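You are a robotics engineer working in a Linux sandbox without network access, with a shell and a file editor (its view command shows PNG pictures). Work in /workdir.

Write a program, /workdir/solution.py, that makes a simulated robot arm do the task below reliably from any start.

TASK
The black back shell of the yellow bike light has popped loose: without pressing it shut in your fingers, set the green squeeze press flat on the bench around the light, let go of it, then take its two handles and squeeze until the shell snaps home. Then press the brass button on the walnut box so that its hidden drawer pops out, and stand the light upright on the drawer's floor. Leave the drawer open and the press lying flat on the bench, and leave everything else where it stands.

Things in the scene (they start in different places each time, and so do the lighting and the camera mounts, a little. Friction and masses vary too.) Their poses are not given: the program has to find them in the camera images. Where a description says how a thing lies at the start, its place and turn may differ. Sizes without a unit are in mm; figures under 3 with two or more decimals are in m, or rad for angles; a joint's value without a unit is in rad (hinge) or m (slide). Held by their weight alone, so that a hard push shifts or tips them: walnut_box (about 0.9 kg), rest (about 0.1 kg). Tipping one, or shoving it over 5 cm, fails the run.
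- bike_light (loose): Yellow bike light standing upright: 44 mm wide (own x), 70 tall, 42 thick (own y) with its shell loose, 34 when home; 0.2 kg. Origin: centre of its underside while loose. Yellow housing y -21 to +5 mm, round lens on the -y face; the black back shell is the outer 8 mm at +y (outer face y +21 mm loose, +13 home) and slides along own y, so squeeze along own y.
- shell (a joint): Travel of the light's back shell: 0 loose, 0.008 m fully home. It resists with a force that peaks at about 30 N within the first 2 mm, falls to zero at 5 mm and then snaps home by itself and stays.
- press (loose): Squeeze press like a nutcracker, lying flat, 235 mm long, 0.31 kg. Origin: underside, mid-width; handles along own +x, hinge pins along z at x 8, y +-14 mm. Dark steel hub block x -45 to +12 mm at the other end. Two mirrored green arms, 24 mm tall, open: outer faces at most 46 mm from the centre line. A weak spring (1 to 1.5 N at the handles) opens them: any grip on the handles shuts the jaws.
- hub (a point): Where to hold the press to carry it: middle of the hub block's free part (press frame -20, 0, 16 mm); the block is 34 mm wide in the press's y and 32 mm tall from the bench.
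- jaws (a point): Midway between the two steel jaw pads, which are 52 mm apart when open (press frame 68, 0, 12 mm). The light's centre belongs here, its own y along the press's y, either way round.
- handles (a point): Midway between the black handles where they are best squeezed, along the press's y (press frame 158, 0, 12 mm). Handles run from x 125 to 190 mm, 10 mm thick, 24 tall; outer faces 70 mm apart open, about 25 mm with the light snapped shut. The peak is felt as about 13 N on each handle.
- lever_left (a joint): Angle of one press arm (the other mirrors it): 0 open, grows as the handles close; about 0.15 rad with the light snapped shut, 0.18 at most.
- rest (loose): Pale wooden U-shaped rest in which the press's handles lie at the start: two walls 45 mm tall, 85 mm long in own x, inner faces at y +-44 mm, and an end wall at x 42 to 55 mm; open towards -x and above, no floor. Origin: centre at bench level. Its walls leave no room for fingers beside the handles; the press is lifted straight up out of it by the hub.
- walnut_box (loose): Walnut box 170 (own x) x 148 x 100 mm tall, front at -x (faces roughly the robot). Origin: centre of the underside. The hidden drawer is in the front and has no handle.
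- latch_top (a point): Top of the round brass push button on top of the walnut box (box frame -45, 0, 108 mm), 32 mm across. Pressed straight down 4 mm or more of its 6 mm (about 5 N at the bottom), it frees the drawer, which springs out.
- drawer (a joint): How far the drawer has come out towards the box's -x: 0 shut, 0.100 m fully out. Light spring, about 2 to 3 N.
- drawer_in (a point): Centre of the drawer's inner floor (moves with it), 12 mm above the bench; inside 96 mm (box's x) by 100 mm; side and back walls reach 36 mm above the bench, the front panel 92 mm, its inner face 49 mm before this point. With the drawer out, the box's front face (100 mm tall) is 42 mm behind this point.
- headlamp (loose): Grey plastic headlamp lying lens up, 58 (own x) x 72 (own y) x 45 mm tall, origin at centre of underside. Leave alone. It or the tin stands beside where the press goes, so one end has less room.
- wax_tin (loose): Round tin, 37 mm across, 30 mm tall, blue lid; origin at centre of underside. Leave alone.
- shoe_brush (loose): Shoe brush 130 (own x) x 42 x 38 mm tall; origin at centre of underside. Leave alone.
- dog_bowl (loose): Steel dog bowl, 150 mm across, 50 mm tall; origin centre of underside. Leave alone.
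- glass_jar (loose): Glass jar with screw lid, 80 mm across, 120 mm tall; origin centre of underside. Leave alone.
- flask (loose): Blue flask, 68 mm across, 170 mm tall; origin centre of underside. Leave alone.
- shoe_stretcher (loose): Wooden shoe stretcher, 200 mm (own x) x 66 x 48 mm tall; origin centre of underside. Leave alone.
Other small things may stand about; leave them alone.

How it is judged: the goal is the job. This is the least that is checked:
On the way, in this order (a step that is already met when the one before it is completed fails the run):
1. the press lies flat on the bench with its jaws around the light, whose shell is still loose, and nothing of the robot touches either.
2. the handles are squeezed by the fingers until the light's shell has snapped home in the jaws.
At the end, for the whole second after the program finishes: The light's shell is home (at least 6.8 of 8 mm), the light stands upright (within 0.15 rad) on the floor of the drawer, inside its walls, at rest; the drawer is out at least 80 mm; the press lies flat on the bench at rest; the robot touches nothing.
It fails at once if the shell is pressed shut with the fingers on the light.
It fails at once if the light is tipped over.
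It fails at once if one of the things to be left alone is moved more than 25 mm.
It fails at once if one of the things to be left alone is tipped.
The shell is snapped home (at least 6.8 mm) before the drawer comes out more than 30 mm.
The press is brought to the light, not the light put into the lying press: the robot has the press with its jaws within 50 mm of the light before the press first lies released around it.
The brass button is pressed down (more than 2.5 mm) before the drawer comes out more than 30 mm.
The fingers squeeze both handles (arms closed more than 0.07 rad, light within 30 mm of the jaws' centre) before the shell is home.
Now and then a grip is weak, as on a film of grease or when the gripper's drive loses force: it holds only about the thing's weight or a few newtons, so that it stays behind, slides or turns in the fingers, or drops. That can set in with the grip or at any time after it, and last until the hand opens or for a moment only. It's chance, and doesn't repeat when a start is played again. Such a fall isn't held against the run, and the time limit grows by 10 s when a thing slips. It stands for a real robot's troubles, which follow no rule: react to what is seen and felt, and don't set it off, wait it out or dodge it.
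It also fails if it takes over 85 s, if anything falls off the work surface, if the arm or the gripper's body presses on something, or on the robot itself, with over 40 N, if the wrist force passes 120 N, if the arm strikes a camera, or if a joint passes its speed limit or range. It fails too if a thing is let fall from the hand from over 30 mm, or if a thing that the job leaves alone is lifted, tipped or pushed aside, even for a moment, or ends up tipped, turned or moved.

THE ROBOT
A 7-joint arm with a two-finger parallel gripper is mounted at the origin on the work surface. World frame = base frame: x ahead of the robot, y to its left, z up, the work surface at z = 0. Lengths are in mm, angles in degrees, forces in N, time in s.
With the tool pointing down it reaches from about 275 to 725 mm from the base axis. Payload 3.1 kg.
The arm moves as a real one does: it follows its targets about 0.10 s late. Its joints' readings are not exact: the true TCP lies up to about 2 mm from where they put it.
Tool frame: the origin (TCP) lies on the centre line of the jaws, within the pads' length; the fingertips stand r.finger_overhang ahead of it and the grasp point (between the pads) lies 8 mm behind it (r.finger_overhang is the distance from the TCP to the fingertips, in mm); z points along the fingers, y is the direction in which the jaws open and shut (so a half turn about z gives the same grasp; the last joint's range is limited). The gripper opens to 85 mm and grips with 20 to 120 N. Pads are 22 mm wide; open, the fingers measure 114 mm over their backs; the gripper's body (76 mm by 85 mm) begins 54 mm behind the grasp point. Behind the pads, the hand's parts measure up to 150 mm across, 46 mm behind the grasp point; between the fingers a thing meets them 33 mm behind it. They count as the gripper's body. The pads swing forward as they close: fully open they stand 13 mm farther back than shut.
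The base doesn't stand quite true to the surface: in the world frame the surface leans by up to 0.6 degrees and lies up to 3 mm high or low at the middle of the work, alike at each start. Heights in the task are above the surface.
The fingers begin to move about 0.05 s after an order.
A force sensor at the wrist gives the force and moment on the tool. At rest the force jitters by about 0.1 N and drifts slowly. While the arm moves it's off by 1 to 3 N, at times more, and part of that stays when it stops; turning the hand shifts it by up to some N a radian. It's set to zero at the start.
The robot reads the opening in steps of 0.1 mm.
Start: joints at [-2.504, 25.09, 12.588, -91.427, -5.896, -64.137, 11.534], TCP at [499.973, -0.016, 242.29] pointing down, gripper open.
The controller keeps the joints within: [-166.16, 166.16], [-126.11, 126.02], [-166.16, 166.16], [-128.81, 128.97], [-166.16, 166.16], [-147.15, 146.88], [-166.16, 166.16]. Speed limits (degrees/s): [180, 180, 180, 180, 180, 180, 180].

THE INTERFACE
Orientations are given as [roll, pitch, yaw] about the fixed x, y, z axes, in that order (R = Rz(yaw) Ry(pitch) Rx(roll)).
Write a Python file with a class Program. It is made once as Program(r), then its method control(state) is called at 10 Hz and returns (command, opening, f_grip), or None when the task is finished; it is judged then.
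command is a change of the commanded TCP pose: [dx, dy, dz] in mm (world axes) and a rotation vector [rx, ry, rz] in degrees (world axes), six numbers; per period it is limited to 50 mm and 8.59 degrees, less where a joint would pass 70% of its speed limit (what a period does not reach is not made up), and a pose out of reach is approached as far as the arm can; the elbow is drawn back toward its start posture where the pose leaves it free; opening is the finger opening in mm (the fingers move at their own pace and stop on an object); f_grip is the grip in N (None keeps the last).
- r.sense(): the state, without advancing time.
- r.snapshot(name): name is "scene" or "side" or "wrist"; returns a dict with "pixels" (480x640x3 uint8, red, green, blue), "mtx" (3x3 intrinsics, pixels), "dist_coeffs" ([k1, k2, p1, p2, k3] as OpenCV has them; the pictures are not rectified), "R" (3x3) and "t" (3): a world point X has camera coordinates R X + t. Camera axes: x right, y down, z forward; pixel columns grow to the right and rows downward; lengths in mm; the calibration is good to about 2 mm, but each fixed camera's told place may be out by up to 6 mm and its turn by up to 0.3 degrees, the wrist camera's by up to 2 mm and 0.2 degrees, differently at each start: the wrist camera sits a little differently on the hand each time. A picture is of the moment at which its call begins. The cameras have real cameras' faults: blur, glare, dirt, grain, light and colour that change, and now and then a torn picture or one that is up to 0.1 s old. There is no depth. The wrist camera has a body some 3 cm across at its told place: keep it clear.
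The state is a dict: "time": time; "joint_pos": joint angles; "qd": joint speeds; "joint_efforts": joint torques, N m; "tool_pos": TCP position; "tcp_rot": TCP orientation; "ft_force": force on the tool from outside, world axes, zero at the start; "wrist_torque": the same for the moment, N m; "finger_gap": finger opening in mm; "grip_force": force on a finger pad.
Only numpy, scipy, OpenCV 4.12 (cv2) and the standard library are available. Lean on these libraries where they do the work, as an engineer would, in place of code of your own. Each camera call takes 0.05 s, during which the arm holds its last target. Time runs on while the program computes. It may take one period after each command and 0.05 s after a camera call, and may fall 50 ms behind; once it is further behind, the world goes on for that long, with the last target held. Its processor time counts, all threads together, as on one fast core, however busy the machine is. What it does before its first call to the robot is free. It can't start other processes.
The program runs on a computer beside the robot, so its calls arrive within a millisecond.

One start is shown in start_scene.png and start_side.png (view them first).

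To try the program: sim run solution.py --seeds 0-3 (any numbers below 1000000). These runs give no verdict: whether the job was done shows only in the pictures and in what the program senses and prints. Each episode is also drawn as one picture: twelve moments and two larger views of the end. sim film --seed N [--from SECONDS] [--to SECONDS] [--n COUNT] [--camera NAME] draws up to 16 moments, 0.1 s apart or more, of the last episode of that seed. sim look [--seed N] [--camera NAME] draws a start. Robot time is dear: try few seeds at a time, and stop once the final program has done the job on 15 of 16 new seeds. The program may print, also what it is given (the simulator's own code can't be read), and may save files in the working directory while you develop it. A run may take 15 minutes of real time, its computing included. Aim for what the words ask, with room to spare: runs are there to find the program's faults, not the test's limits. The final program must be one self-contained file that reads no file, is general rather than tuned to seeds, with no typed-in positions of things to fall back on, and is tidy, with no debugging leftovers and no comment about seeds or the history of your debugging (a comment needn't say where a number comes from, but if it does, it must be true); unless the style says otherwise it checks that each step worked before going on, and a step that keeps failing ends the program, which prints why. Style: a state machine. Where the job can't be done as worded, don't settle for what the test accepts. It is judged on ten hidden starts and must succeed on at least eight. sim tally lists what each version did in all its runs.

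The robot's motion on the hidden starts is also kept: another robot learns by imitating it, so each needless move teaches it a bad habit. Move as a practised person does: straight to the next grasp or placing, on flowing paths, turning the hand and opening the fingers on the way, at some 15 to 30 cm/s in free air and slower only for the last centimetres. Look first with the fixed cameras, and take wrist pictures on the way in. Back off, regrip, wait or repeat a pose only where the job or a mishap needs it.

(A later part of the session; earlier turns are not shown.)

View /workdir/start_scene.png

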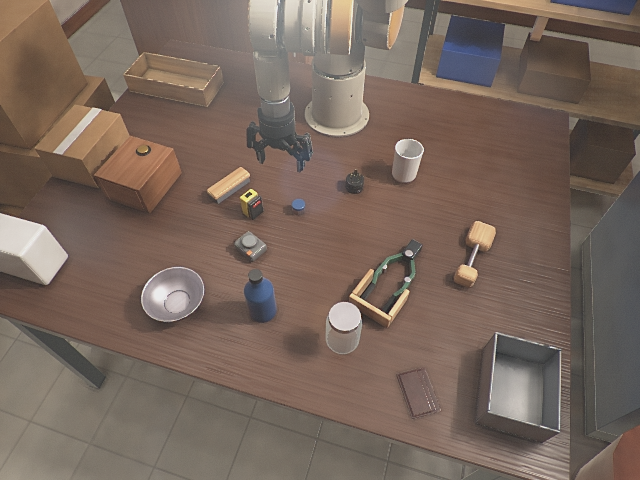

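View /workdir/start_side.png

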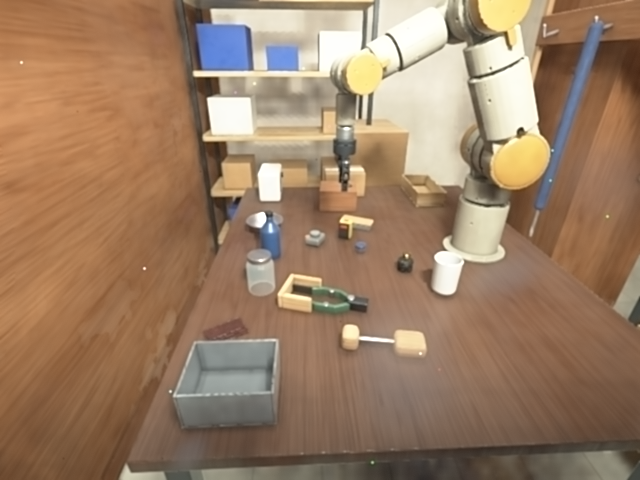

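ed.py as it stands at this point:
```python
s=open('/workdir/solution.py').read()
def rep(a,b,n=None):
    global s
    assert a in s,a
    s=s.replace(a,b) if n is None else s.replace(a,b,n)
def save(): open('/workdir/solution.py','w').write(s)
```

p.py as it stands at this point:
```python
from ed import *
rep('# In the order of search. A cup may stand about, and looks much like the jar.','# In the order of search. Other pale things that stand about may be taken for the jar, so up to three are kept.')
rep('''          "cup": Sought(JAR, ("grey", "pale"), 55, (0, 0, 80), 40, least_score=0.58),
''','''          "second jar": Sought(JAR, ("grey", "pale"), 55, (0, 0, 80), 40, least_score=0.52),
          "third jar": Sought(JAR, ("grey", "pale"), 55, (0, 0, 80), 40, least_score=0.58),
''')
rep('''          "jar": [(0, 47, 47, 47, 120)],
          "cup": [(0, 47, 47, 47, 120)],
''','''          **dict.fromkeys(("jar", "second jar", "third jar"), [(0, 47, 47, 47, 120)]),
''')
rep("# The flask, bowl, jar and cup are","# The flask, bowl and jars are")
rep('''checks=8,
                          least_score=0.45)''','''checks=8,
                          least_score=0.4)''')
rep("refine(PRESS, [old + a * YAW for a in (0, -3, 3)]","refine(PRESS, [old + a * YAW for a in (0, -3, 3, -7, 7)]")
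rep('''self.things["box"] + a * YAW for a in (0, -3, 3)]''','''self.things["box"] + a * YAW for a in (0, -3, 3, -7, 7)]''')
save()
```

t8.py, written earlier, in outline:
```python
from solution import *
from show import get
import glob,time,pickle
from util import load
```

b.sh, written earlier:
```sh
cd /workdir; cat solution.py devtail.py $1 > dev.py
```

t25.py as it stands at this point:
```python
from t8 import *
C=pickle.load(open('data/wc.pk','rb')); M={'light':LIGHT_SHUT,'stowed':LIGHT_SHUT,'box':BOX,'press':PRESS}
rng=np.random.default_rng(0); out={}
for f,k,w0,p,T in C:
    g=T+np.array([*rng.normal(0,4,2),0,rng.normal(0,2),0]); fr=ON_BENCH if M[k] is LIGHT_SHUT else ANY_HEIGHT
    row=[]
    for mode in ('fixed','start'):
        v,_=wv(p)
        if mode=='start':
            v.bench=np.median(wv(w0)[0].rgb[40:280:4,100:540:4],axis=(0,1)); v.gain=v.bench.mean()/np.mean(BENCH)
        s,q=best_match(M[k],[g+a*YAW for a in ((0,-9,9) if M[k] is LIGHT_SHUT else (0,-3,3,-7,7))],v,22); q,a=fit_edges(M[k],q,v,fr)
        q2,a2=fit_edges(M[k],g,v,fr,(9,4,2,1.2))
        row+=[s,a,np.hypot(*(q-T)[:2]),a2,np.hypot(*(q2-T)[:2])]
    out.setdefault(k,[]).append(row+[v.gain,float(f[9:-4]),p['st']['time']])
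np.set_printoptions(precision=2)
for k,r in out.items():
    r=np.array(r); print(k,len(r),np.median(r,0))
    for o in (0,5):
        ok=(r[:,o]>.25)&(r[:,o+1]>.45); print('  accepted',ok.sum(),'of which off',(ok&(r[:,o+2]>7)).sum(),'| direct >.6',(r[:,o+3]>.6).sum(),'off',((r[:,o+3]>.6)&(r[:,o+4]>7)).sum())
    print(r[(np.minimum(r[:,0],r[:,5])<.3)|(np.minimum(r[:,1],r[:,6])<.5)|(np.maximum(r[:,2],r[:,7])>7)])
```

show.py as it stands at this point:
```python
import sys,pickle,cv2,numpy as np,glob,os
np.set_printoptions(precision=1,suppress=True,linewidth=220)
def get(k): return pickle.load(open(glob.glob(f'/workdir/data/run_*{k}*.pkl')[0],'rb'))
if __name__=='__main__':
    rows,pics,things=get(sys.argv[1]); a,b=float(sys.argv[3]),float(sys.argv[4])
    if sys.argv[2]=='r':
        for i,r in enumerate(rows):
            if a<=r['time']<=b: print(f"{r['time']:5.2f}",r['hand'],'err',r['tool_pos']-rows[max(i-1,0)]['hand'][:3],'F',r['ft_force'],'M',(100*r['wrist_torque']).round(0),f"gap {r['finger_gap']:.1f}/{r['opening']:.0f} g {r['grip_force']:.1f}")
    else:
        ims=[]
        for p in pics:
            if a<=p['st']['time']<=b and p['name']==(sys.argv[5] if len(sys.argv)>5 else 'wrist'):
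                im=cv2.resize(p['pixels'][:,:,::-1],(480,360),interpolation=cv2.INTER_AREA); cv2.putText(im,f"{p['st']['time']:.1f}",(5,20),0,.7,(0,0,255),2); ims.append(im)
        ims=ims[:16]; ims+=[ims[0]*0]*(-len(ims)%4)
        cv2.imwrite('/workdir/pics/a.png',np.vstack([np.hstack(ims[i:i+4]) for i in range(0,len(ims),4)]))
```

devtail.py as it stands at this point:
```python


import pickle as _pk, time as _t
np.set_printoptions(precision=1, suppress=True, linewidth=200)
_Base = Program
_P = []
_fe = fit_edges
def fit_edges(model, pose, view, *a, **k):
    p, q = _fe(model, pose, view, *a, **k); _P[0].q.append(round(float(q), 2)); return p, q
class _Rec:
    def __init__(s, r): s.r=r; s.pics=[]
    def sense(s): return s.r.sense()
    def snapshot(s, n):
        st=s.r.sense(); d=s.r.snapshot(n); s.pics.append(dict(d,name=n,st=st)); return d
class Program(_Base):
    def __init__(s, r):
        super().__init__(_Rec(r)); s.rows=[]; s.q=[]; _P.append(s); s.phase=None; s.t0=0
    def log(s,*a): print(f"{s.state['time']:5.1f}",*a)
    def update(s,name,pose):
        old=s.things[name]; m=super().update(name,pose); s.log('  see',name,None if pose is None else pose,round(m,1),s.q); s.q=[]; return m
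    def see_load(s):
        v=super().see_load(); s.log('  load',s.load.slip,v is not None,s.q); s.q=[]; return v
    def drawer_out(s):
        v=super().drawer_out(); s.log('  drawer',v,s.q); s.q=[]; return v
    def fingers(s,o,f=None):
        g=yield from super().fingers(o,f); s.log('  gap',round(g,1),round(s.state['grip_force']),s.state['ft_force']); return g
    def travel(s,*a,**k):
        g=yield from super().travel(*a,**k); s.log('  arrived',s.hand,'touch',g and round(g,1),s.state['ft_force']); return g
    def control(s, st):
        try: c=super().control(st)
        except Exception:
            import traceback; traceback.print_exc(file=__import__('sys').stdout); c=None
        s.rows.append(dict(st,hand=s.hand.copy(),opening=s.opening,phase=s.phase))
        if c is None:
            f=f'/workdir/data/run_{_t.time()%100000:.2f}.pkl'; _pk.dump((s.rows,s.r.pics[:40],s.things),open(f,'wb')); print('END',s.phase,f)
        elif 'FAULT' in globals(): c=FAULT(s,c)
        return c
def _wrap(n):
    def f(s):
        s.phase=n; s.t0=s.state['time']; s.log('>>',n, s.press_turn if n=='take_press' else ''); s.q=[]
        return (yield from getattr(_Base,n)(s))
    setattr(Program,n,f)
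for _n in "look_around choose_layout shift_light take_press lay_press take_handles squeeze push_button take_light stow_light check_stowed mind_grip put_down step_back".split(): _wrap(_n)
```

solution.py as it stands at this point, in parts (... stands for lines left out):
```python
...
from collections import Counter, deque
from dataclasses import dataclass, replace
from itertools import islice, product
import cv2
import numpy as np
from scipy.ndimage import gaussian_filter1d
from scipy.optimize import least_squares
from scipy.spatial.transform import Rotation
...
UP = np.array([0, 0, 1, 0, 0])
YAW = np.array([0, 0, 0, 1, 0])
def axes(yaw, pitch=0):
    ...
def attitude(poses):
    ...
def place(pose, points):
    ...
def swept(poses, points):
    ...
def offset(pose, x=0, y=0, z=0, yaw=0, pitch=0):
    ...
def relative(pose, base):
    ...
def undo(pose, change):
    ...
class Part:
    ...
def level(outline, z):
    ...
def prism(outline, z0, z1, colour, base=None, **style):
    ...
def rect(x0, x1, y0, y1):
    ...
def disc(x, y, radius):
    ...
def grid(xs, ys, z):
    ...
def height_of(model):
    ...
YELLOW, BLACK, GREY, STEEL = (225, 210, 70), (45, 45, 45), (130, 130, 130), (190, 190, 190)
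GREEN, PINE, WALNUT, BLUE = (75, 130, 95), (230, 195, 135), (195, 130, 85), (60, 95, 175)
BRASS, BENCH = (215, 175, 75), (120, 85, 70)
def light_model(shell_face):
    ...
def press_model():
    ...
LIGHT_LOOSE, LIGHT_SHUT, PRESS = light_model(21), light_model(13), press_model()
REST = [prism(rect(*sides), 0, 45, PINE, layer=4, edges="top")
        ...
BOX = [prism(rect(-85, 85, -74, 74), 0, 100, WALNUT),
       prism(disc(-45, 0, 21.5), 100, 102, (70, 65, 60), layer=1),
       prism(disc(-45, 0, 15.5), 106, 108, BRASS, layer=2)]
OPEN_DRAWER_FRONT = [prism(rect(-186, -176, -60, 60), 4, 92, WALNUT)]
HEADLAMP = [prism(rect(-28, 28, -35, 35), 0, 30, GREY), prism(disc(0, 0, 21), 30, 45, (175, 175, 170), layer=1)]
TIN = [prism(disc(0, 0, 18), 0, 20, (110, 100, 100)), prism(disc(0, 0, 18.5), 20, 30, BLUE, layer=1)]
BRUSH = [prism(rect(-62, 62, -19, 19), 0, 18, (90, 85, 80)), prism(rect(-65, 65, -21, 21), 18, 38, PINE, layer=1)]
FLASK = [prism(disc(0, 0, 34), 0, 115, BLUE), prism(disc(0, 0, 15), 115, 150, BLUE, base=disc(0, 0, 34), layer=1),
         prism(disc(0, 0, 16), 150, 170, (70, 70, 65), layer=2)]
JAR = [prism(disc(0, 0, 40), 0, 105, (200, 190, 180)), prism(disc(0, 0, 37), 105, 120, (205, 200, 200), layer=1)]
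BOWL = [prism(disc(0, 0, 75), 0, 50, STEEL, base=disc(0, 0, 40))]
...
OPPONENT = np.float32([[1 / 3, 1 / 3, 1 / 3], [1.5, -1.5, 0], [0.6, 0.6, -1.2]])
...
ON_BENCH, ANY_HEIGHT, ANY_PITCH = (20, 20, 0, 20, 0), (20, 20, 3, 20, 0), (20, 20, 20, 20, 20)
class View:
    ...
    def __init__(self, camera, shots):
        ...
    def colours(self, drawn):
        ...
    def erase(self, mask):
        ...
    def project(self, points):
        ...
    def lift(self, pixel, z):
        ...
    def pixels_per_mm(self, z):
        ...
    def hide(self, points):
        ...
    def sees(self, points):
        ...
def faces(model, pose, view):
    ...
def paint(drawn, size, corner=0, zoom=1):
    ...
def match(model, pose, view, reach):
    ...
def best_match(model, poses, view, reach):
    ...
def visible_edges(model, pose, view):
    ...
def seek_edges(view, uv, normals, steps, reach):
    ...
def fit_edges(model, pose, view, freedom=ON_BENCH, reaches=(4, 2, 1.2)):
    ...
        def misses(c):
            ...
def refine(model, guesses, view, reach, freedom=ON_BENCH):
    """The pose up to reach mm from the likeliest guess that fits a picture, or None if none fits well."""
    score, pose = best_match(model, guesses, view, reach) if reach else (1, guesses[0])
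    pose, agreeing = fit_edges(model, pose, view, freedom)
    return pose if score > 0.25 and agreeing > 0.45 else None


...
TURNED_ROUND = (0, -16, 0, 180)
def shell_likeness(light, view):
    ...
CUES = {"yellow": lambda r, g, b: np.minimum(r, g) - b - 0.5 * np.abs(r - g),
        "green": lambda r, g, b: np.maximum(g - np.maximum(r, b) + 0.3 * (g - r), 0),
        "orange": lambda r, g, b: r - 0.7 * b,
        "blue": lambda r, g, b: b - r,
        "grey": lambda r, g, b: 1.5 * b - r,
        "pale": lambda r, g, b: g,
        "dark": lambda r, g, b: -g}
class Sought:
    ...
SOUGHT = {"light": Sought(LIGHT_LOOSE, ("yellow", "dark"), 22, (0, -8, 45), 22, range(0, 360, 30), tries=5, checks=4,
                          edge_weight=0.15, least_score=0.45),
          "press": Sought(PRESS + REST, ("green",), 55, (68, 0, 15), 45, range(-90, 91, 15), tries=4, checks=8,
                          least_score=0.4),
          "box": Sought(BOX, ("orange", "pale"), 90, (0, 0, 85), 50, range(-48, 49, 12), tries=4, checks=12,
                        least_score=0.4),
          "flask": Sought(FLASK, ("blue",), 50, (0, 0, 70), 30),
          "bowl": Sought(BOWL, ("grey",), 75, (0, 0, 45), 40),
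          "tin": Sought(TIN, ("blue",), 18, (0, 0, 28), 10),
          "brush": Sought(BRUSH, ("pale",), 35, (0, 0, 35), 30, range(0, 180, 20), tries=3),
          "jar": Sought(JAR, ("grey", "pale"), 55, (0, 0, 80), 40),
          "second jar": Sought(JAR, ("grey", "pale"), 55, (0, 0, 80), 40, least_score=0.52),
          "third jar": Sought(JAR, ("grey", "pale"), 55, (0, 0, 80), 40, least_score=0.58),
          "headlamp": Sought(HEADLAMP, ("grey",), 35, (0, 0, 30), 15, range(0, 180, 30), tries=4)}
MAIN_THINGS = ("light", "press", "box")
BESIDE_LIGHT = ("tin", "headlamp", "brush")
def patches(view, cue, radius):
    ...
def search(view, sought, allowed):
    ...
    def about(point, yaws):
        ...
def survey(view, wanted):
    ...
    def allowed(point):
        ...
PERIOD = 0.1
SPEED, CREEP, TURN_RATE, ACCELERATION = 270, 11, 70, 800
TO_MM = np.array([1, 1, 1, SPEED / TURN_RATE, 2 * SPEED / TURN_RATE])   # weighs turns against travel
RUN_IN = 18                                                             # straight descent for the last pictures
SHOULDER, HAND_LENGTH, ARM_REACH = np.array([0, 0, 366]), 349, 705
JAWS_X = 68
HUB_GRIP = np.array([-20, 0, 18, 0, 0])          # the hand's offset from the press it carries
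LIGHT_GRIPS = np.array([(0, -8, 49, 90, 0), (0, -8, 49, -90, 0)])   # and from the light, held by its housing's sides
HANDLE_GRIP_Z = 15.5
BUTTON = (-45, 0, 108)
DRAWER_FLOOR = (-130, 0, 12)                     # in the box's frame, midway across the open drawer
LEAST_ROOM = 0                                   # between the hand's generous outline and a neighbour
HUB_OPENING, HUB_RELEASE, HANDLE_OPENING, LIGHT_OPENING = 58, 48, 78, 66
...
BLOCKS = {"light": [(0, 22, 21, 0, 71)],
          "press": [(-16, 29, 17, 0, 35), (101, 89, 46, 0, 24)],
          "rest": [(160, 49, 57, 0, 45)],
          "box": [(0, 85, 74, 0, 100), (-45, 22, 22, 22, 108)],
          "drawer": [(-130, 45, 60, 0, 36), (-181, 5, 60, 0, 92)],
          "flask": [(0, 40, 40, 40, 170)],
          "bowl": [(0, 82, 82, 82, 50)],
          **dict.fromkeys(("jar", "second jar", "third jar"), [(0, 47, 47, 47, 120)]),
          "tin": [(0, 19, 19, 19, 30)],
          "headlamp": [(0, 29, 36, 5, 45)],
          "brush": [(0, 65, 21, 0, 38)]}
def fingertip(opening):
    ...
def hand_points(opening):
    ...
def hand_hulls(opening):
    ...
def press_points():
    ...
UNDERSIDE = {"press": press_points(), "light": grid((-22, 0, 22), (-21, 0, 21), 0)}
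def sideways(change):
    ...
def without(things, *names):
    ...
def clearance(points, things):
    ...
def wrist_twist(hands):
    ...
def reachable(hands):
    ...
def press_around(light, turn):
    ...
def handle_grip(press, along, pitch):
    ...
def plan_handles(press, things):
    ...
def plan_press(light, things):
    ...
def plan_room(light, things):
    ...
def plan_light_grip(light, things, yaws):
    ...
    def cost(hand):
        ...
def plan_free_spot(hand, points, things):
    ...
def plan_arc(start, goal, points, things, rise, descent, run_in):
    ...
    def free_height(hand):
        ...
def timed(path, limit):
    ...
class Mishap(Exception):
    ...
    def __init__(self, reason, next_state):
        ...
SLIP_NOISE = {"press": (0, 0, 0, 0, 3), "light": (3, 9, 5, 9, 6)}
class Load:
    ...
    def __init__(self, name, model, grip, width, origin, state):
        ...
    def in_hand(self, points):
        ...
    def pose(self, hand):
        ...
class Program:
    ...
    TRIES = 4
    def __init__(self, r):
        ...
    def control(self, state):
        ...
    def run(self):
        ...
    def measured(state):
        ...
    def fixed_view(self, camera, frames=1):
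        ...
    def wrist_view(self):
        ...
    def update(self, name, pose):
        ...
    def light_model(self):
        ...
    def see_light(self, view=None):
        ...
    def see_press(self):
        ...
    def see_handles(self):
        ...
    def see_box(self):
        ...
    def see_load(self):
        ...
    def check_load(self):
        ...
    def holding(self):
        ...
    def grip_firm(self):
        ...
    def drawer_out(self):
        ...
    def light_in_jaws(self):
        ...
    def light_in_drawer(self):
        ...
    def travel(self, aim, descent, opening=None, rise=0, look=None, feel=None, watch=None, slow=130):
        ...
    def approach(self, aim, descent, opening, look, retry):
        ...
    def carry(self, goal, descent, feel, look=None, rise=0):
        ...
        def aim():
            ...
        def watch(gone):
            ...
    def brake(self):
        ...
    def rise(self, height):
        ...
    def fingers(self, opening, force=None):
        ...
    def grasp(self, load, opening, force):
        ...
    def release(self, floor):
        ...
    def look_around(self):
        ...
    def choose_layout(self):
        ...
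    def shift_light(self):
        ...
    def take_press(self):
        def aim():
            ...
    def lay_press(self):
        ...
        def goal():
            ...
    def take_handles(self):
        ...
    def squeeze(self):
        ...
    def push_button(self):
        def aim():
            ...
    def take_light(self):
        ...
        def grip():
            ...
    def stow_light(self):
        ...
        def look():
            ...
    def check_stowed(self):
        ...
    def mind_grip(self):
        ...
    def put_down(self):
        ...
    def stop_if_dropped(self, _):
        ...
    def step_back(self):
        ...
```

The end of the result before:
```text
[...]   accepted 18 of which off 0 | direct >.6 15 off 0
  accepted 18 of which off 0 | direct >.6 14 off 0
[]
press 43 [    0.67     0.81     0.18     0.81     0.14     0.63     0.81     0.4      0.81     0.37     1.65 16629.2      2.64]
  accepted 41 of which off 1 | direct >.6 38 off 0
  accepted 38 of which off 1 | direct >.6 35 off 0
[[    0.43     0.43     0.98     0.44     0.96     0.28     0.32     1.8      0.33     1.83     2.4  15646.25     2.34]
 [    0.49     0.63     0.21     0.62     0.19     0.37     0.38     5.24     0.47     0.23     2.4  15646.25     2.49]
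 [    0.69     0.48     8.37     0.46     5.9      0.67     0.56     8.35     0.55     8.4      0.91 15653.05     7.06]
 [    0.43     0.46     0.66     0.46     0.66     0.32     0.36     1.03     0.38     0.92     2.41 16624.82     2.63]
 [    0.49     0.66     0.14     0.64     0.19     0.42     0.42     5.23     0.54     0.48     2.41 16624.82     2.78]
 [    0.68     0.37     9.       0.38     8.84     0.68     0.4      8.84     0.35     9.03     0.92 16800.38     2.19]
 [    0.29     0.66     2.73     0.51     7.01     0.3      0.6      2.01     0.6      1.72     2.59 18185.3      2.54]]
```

```bash
cd /workdir && cat > p.py <<'E'
from ed import *
rep('''    pose, agreeing = fit_edges(model, pose, view, freedom)
    return pose if score > 0.25 and agreeing > 0.45 else None
''','''    fits = [fit_edges(model, pose, view, freedom)]
    if score < 0.4:
        # A washed-out picture can mislead the match, so also go by the edges alone.
        fits.append(fit_edges(model, guesses[0], view, freedom, (9, 4, 2, 1.2)))
    pose, agreeing = max(fits, key=lambda fit: fit[1])
    return pose if agreeing > (0.45 if score > 0.3 else 0.55) else None
''')
save()
E
python3 p.py; cat > t26.py <<'E'
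from t8 import *
import sys
C=pickle.load(open('data/wc.pk','rb')); M={'light':LIGHT_SHUT,'stowed':LIGHT_SHUT,'box':BOX,'press':PRESS}
for col in (45,70,95):
  LIGHT_SHUT[2].colour=(col,)*3
  rng=np.random.default_rng(0); out={}
  for f,k,w0,p,T in C:
   v,_=wv(p)
   for rep in range(3):
    g=T+np.array([*rng.normal(0,5,2),0,rng.normal(0,2),0]); lt=M[k] is LIGHT_SHUT
    q=refine(M[k],[g+a*YAW for a in ((0,-9,9) if lt else (0,-3,3,-7,7))],v,22,ON_BENCH if lt else ANY_HEIGHT)
    out.setdefault(k,[]).append(np.nan if q is None else np.hypot(*(q-T)[:2]))
  print(col,{k:(len(r),int(np.isnan(r).sum()),int((np.array(r)>7).sum())) for k,r in out.items()})
E
python3 t26.py; mkdir -p wl; for s in $(seq 300 459); do f=$(sim look --seed $s --camera wrist | awk '{print $2}'); mv $f wl/$s.png; done
python3 - <<'E'
import cv2,numpy as np,glob
R=[]
for f in glob.glob('/workdir/wl/*.png'):
    im=cv2.imread(f); g=im.mean(2); t=g[:300]
    R.append((f[-7:-4],np.median(t),np.median(np.abs(t-cv2.GaussianBlur(t,(0,0),1.5))),np.percentile(g[380:],10),(im[:300].min(2)>240).mean(),np.percentile(np.abs(cv2.Laplacian(cv2.GaussianBlur(g,(0,0),1),cv2.CV_64F)),99.5),im))
S=[]
for k,sg in ((1,-1),(1,1),(2,-1),(3,-1),(4,-1),(5,1)):
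    for r in sorted(R,key=lambda r:sg*r[k])[:6]:
        im=cv2.resize(r[6],(320,240),interpolation=cv2.INTER_AREA); cv2.putText(im,f'{r[0]} {r[k]:.1f}',(5,25),0,.8,(0,0,255),2); S.append(im)
cv2.imwrite('/workdir/pics/a.png',np.vstack([np.hstack(S[i:i+6]) for i in range(0,36,6)]))
print(np.percentile([r[1] for r in R],[1,5,25,50,75,90,95,99]))
E
```

View /workdir/pics/a.png

```text
45 {'box': (129, 0, 0), 'light': (186, 8, 0), 'stowed': (54, 0, 0), 'press': (129, 6, 2)}
70 {'box': (129, 0, 0), 'light': (186, 7, 0), 'stowed': (54, 0, 0), 'press': (129, 6, 2)}
95 {'box': (129, 0, 0), 'light': (186, 6, 0), 'stowed': (54, 0, 0), 'press': (129, 6, 2)}
[ 73.79666667  81.33333333 108.25       138.33333333 160.66666667
 180.66666667 200.71666667 219.42333333]
```

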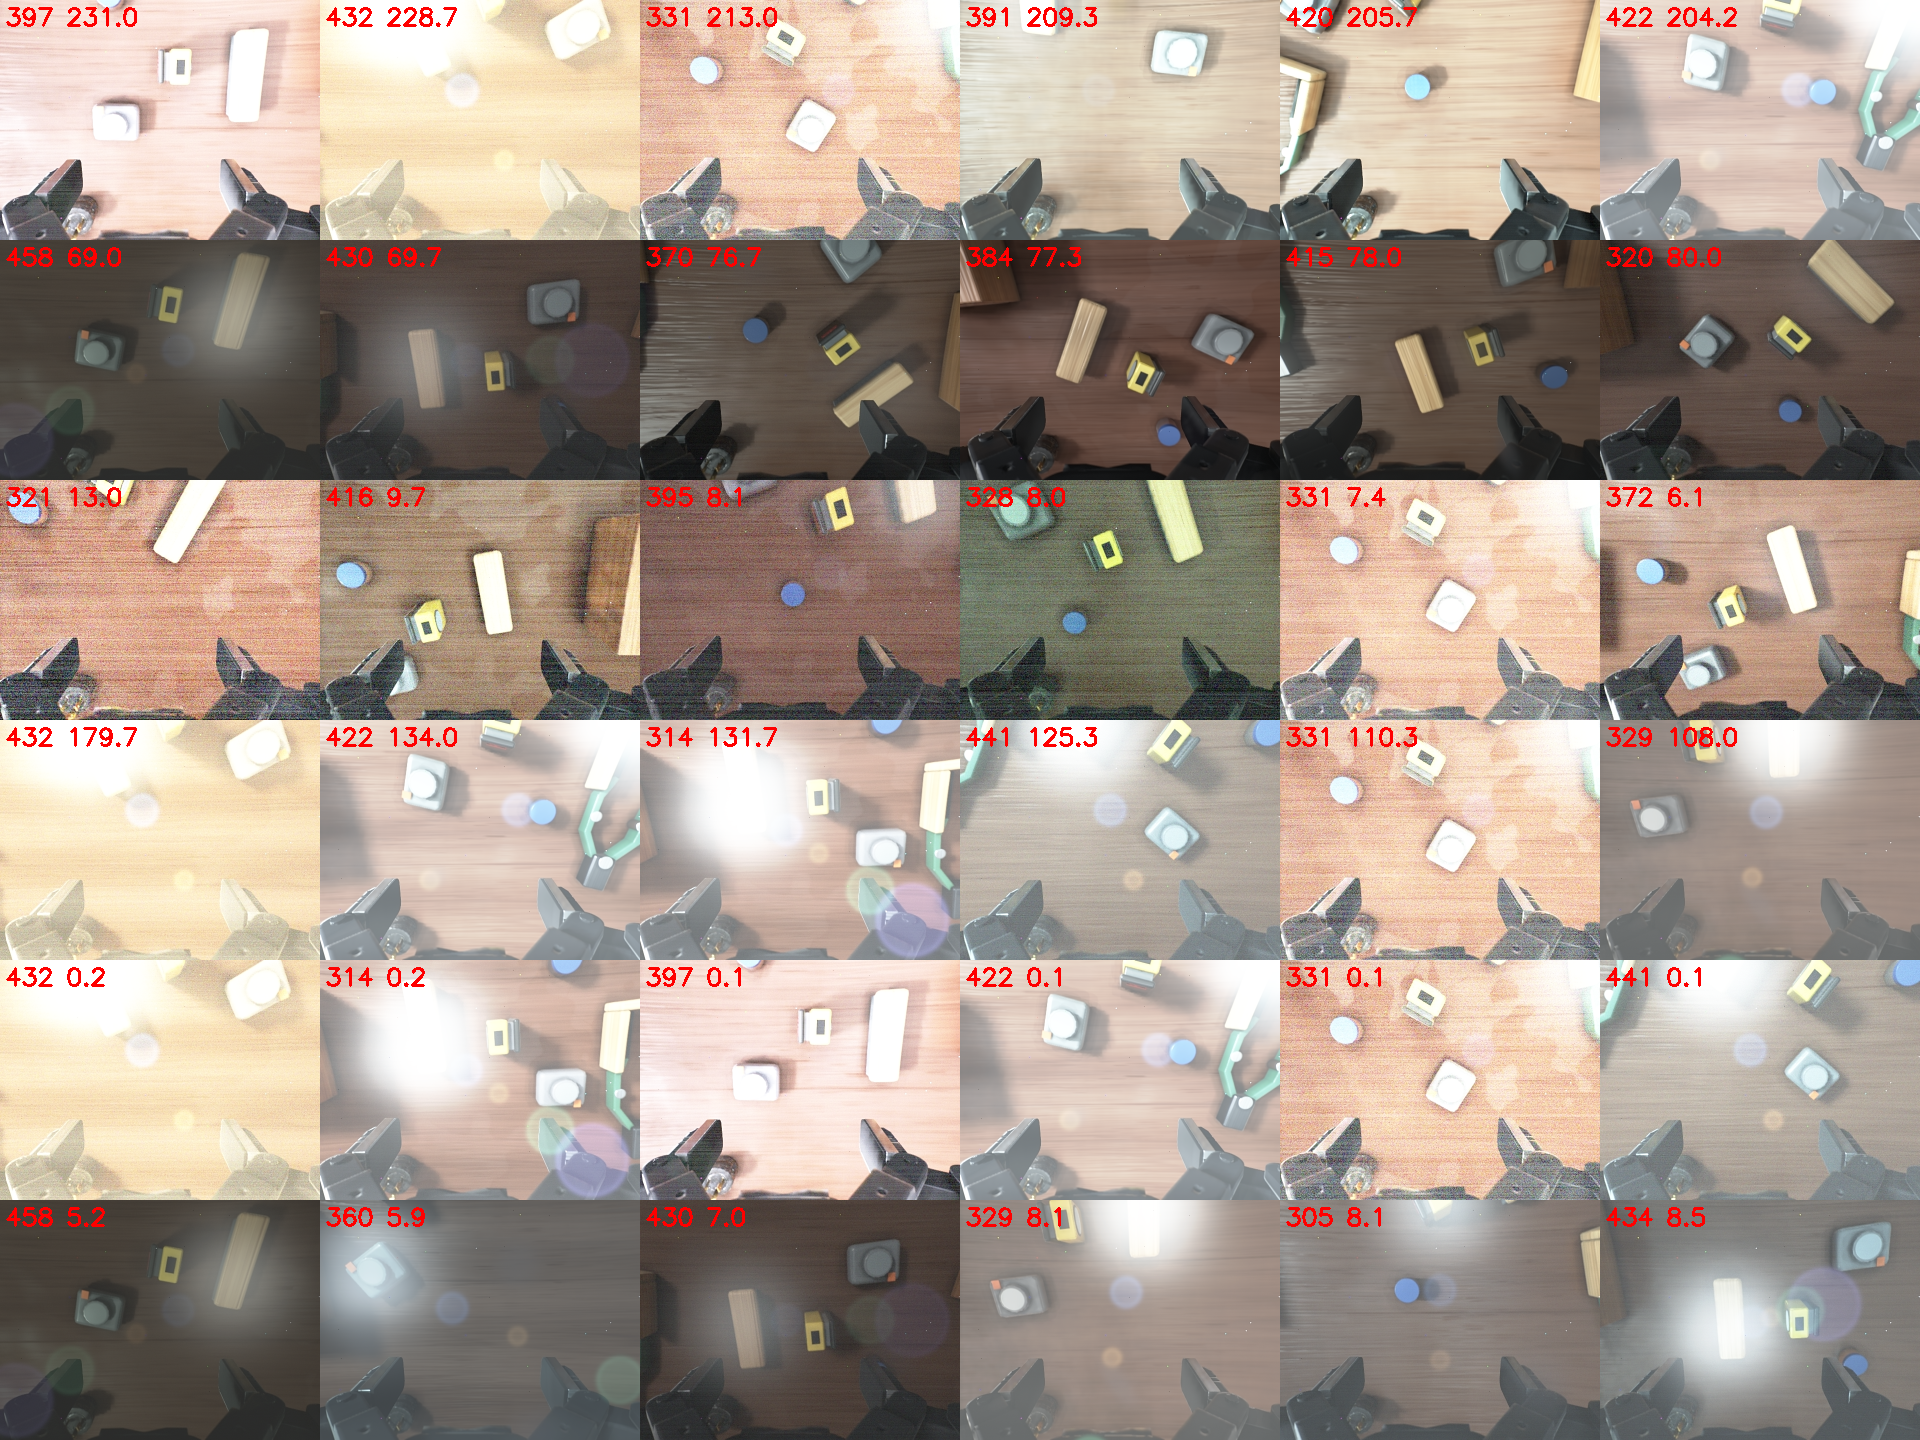

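```bash
cd /workdir && sed -i 's/s.r.pics\[:40\]/s.r.pics[:45]/' devtail.py; sh b.sh; sim run dev.py --seeds 397,331,458,329 | cut -c1-130 | grep -v "gap\|>> choose"
```

```text
seed 397: ran (24.34 s, 0.89 s of it while the program computed)
  peaks (forces smoothed over 0.04 s; joint_speed as a share of its limit): {'wrist_N': 23.39, 'joint_speed': 0.37}
  printed:
      0.0 >> look_around 
      0.0   see light [553.7 -23.3   0.   -0.2   0. ] 9.5 [0.98, 1.0, 0.83, 0.56, 0.89, 0.9, 0.0, 0.0, 0.0, 0.0, 0.18, 0.0, 0.97, 
      0.0 >> take_press 0
      2.6   see press None inf [0.45, 0.39]
      2.7   see press [448.2 312.8  -0.5   7.8   0. ] 5.4 [0.72, 0.72]
      2.9   see press [448.2 312.6  -0.4   7.6   0. ] 0.3 [0.71, 0.7]
      3.4   arrived [428.4 310.   17.6   7.6   0. ] touch None [-0.3  0.1 -0.9]
      3.8 >> lay_press 
      4.2   load [ 3.1  0.8 -2.6 -1.1  0. ] True [0.69]
      5.7   load [ 3.6  0.7 -1.  -1.1  0. ] True [0.83]
      5.7   see light [554.7 -23.9   0.   -0.1   0. ] 1.3 [0.36, 0.64]
      5.8   load [ 3.3  0.5 -1.7 -0.4  0. ] True [0.94]
      5.8   see light [554.4 -23.3   0.   -0.1   0. ] 0.7 [0.68]
      7.5   arrived [463.1 -23.6  19.2   0.3   0. ] touch -0.5 [-3.4  3.  19.8]
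      7.7 >> take_handles 
      8.9   see press [485.4 -22.7  -0.9  -0.5   0. ] 1.9 [0.64]
      9.0   see press [485.6 -23.6  -0.9  -0.1   0. ] 1.0 [0.77]
      9.7   arrived [643.6 -24.   14.6  -0.1   0. ] touch None [ 0.5 -0.4 -1.3]
      9.7 >> squeeze 
     10.6 >> push_button 
     12.2   see box None inf [0.0, 0.47]
     12.4   see box None inf [0.0, 0.48]
     12.6   see box None inf [0.0, 0.49]
     12.7   see box None inf [0.0, 0.52]
     12.9   see box [ 586.5 -331.7   -1.2   -3.2    0. ] 10.7 [0.0, 0.58]
     13.0   see box [ 586.5 -331.8   -1.    -3.3    0. ] 0.1 [0.51, 0.6]
     14.3   arrived [ 541.6 -329.2  113.5   -3.3    0. ] touch -4.4 [ 0.   1.  15.8]
     14.3 >> take_light 
     16.3   see light [556.4 -19.2  -0.9  -1.4   0. ] 5.3 [0.71, 0.74]
     16.5   see light [556.1 -19.1  -0.9  -0.9   0. ] 0.6 [0.73, 0.73]
     17.3   arrived [556.  -27.1  48.1 -90.9   0. ] touch None [-0.2 -1.9 -0.7]
     17.3   drawer True [0.59]
     17.7 >> stow_light 
     18.1   load [0. 0. 0. 0. 0.] True [1.0]
    In state stow_light: the grip on the light has weakened; going on with mind_grip.
     19.2 >> mind_grip 
     19.3   load [0. 0. 0. 0. 0.] True [0.99]
     19.3 >> stow_light 
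     19.7   load [0. 0. 0. 0. 0.] True [0.97]
     20.4   load [ 0.   0.  -5.8  0.   0. ] True [0.97]
     20.6   load [ 0.   0.  -6.2  0.   0. ] True [0.91]
     22.0   arrived [ 460.7 -324.5   64.7   -3.3    0. ] touch -1.4 [-0.8  0.9  2.6]
     22.3 >> check_stowed 
     23.0   see light [ 452.  -322.3   11.    86.9    0. ] 0.8 [0.24, 0.55]
    END check_stowed /workdir/data/run_18719.09.pkl
seed 331: ran (44.21 s, 0.81 s of it while the program computed)
  peaks (forces smoothed over 0.04 s; joint_speed as a share of its limit): {'wrist_N': 22.28, 'joint_speed': 0.33}
  printed:
      0.0 >> look_around 
      0.0   see light None inf [0.96, 0.92, 0.22, 0.0, 0.0, 0.0, 0.93, 0.85, 0.41, 0.88, 0.55, 0.37]
      0.0 >> take_press 3
      2.4   see press [ 510.2 -279.7    0.3   14.4    0. ] 5.2 [0.58]
      2.7   see press [ 510.7 -280.9   -1.7   15.1    0. ] 1.6 [0.65]
      3.3   arrived [ 491.4 -286.1   16.3   15.1    0. ] touch None [ 0.4 -0.9 -0.8]
      3.7 >> lay_press 
    In state lay_press: the grip on the press has weakened; going on with mind_grip.
      4.0 >> mind_grip 
      4.1   load [3.4 1.5 1.2 0.4 0. ] True [0.7]
      4.1 >> lay_press 
      4.6   load [3.  1.3 0.4 0.8 0. ] True [0.74]
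      5.6   load [ 2.1  1.7 -2.6  0.   0. ] True [0.74]
      5.6   see light [581.3  18.7   0.   61.3   0. ] 7.4 [1.0]
      5.9   load [ 1.6  1.7 -3.2  0.   0. ] True [0.74]
      5.9   see light [580.9  17.1   0.   61.9   0. ] 2.0 [0.94]
      7.2   arrived [544.4 -64.8  23.8  64.9   0. ] touch 2.6 [-1.5 -1.4  3.8]
      7.4 >> take_handles 
      8.6   see press [553.  -46.9   2.2  64.9   0. ] 0.9 [0.7]
      8.8   see press [552.9 -46.6   2.2  64.8   0. ] 0.3 [0.62]
      9.4   arrived [620.3  96.3  17.7  64.8   0. ] touch None [ 1.6 -0.3 -0.8]
      9.4 >> squeeze 
     10.5 >> push_button 
     12.6   see box [564.3 442.9  -1.6  -1.6   0. ] 7.8 [0.35, 0.57]
     12.9   see box [563.9 443.5  -3.6  -2.3   0. ] 1.1 [0.53, 0.78]
     14.3   arrived [518.9 445.3 110.7  -2.3   0. ] touch -4.7 [-5.8 -0.2 18.1]
     14.3 >> take_light 
     16.2   see light [581.6   6.1   2.2  60.9   0. ] 11.5 [0.54, 0.58]
     16.5   see light [579.2  16.    2.2  60.5   0. ] 10.4 [0.72]
     16.6   see light [579.5  15.6   2.2  61.1   0. ] 0.8 [0.79]
     17.3   arrived [586.5  11.7  51.2 -28.9   0. ] touch None [-0.8  0.6 -0.9]
     17.3   drawer True [0.56]
     17.7 >> stow_light 
     18.1   load [ 0.   0.  -5.2  0.   0. ] True [1.0]
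     20.3   load [ -6.8   0.  -11.3   0.    0. ] True [0.73]
     20.5   load [ -8.5   0.  -13.6   0.    0. ] True [0.85]
     22.5   arrived [446.4 448.2  62.1  -2.3   0. ] touch -8.9 [-1.2 -0.6  3.9]
    In state stow_light: the light did not meet the drawer's floor; going on with put_down.
     22.5 >> put_down 
     26.0   arrived [354.9 467.8  50.5  -2.3   0. ] touch -12.1 [-2.  -1.4 10.9]
     26.3 >> take_light 
     26.6   see light [346.1 468.7   0.   87.1   0. ] 8.0 [0.55]
     26.7   see light [345.7 468.2   0.   87.9   0. ] 1.0 [0.66]
     27.5   arrived [353.7 467.9  49.   -2.1   0. ] touch None [ 0.3 -0.4 -0.9]
     27.5   drawer True [0.48]
     27.9 >> stow_light 
    In state stow_light: the grip on the light has weakened; going on with mind_grip.
     28.0 >> mind_grip 
     28.1 >> put_down 
     28.4   arrived [353.7 467.9  49.   -2.1   0. ] touch None [ 0.5 -0.6  0.1]
     28.7 >> take_light 
     29.0   see light [346.  466.    0.   87.8   0. ] 2.3 [0.6]
     29.2   see light [345.5 466.7   0.   88.1   0. ] 1.0 [0.76]
     29.9   arrived [353.5 466.4  49.   -1.9   0. ] touch None [ 0.3 -0.7 -0.7]
     29.9   drawer True [0.48]
     30.4 >> stow_light 
     30.8   load [ 0.   0.  -5.4  0.   0. ] True [0.99]
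     31.7   load [ -5.5   0.  -10.8   0.    0. ] True [0.75]
     32.0   load [ -6.3   0.  -11.9   0.    0. ] True [0.82]
     33.9   arrived [444.3 448.3  60.6  -2.3   0. ] touch -8.8 [-1.3 -0.6  3.9]
    In state stow_light: the light did not meet the drawer's floor; going on with put_down.
     33.9 >> put_down 
     37.4   arrived [350.6 448.   49.1  -2.3   0. ] touch -11.9 [-3.3 -1.1 14.6]
     37.7 >> take_light 
     38.0   see light [345.7 448.4   0.   88.    0. ] 9.5 [0.59]
     38.2   see light [345.3 448.2   0.   87.7   0. ] 0.6 [0.71]
     38.9   arrived [353.3 447.8  49.   -2.3   0. ] touch None [ 0.1 -1.2 -0.4]
     38.9   drawer True [0.42]
     39.4 >> stow_light 
     39.8   load [-3.6  0.  -6.4  0.   0. ] True [0.92]
     40.7   load [ -6.1   0.  -10.    0.    0. ] True [0.8]
     41.0   load [ -7.2   0.  -11.5   0.    0. ] True [0.81]
     42.9   arrived [445.2 448.2  60.7  -2.3   0. ] touch -8.3 [-0.9 -0.6  4.5]
    Gave up in state stow_light: the light did not meet the drawer's floor.
    END stow_light /workdir/data/run_18748.23.pkl
seed 458: ran (23.9 s, 0.8 s of it while the program computed)
  peaks (forces smoothed over 0.04 s; joint_speed as a share of its limit): {'wrist_N': 25.84, 'joint_speed': 0.23}
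  printed:
      0.0 >> look_around 
      0.0   see light [558.9  -9.8   0.   -9.1   0. ] 1.5 [0.93, 0.93, 0.69, 0.68, 0.74, 0.45, 0.0, 0.0, 0.0, 0.0, 0.16, 0.0, 1.0,
      0.0 >> take_press 0
      2.6   see press [459.4 353.4  -2.7  -0.9   0. ] 2.2 [0.74]
      2.8   see press [459.7 352.7  -2.4  -1.5   0. ] 1.0 [0.66, 0.64]
      3.4   arrived [439.7 353.3  15.6  -1.5   0. ] touch None [-0.9  0.3 -1.2]
      3.8 >> lay_press 
      4.2   load [ 1.2  0.9 -1.8 -0.5  0. ] True [0.88]
      5.7   load [ 1.3  0.7 -1.6 -0.6  0. ] True [0.87]
      5.7   see light [559.4 -10.7   0.   -9.4   0. ] 1.2 [0.0, 0.88]
      5.9   load [ 1.1  0.6 -2.1 -0.3  0. ] True [0.93]
      5.9   see light [558.7 -11.2   0.  -10.6   0. ] 1.5 [0.87]
      7.8   arrived [471.    4.5  17.3 -10.3   0. ] touch -2.8 [-4.   4.2 21.8]
      8.0 >> take_handles 
      9.1   see press [489.1   0.9  -3.2 -10.6   0. ] 2.6 [0.72]
      9.3   see press [489.6   0.4  -3.2 -10.5   0. ] 0.7 [0.76]
      9.9   arrived [645.  -28.4  13.2 -10.5   6. ] touch None [ 0.5  0.1 -0.9]
      9.9 >> squeeze 
     10.8 >> push_button 
     12.6   see box [ 594.6 -347.9   -1.3   -7.7    0. ] 2.2 [0.99]
     12.8   see box [ 594.2 -347.6   -1.7   -7.     0. ] 0.9 [0.97]
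     14.2   arrived [ 549.5 -342.1  113.6   -7.     0. ] touch -3.7 [ 0.4  2.3 12.3]
     14.2 >> take_light 
     16.2   see light [559.8 -10.7  -3.2  -9.2   0. ] 1.9 [0.95]
     16.5   see light [560.1 -11.8  -3.2  -9.8   0. ] 1.5 [0.97]
     17.2   arrived [558.7 -19.7  45.8  80.2   0. ] touch None [ 0.7 -1.4 -1.5]
     17.2   drawer True [1.0]
     17.7 >> stow_light 
     18.1   load [0. 0. 0. 0. 0.] True [0.98]
     20.2   load [0. 0. 0. 0. 0.] True [0.96]
     20.5   load [0. 0. 0. 0. 0.] True [0.91]
     21.6   arrived [ 461.2 -331.2   60.9   -7.     0. ] touch 1.5 [-0.6  1.7  3.6]
     21.9 >> check_stowed 
     22.6   see light [ 469.4 -331.4   10.3  -96.9    0. ] 1.1 [0.86]
    END check_stowed /workdir/data/run_18715.52.pkl
seed 329: ran (24.37 s, 0.77 s of it while the program computed)
  peaks (forces smoothed over 0.04 s; joint_speed as a share of its limit): {'wrist_N': 22.2, 'joint_speed': 0.37}
  printed:
      0.0 >> look_around 
      0.0 >> take_press 0
      2.6   see press [ 392.1 -340.1   -1.1   -2.7    0. ] 6.8 [0.64, 0.64]
      2.8   see press [ 391.8 -339.5   -0.4   -2.4    0. ] 0.8 [0.76, 0.8]
      3.5   arrived [ 371.8 -338.6   17.6   -2.4    0. ] touch None [ 0.1 -0.2 -1.1]
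      3.9 >> lay_press 
      4.3   load [ 1.  -0.1 -0.5 -0.2  0. ] True [0.92]
      6.0   load [ 1.1 -0.4 -0.2 -0.1  0. ] True [0.9]
      6.0   see light [609.3  74.1   0.    5.2   0. ] 3.6 [0.76, 0.79]
      6.3   load [ 1.4 -0.8  0.4  0.5  0. ] True [0.99]
      6.3   see light [608.5  73.2   0.    6.5   0. ] 1.9 [0.94]
      8.0   arrived [519.6  63.9  15.6   6.    0. ] touch -2.0 [-3.8  1.3 17. ]
      8.2 >> take_handles 
      9.3   see press [538.2  64.6  -2.4   6.2   0. ] 2.3 [0.89]
      9.6   see press [537.7  64.4  -2.4   6.2   0. ] 0.5 [0.88]
     10.2   arrived [694.8  81.5  14.    6.2   6. ] touch None [ 0.3 -1.  -1.6]
     10.2 >> squeeze 
     11.1 >> push_button 
     12.9   see box [482.  357.4  -4.1   9.2   0. ] 5.9 [0.96]
     13.2   see box [482.9 357.5  -4.    9.2   0. ] 0.9 [1.0]
     14.5   arrived [438.5 350.4 111.4   9.2   0. ] touch -3.7 [-1.9  0.5 14.5]
     14.5 >> take_light 
     16.6   see light [609.   75.5  -2.4   6.2   0. ] 2.5 [0.96]
     16.9   see light [609.3  74.7  -2.4   6.1   0. ] 0.9 [0.97]
     17.6   arrived [610.1  66.7  46.6  96.1   0. ] touch None [ 2.7  0.8 -0.8]
     17.6   drawer True [0.64]
     18.1 >> stow_light 
     18.5   load [0. 0. 0. 0. 0.] True [1.0]
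     20.7   load [0. 0. 0. 0. 0.] True [1.0]
     21.0   load [0. 0. 0. 0. 0.] True [1.0]
     22.0   arrived [350.6 336.2  59.    9.2   0. ] touch 1.9 [-1.5  0.1  4.7]
     22.3 >> check_stowed 
     23.0   see light [358.6 337.1   8.  -80.5   0. ] 0.4 [0.89]
    END check_stowed /workdir/data/run_18717.07.pkl
seed 329 drawn, picture: /workdir/pics/film_100_329.png
seed 331 drawn, picture: /workdir/pics/film_100_331.png
seed 397 drawn, picture: /workdir/pics/film_100_397.png
seed 458 drawn, picture: /workdir/pics/film_100_458.png
4 run
```

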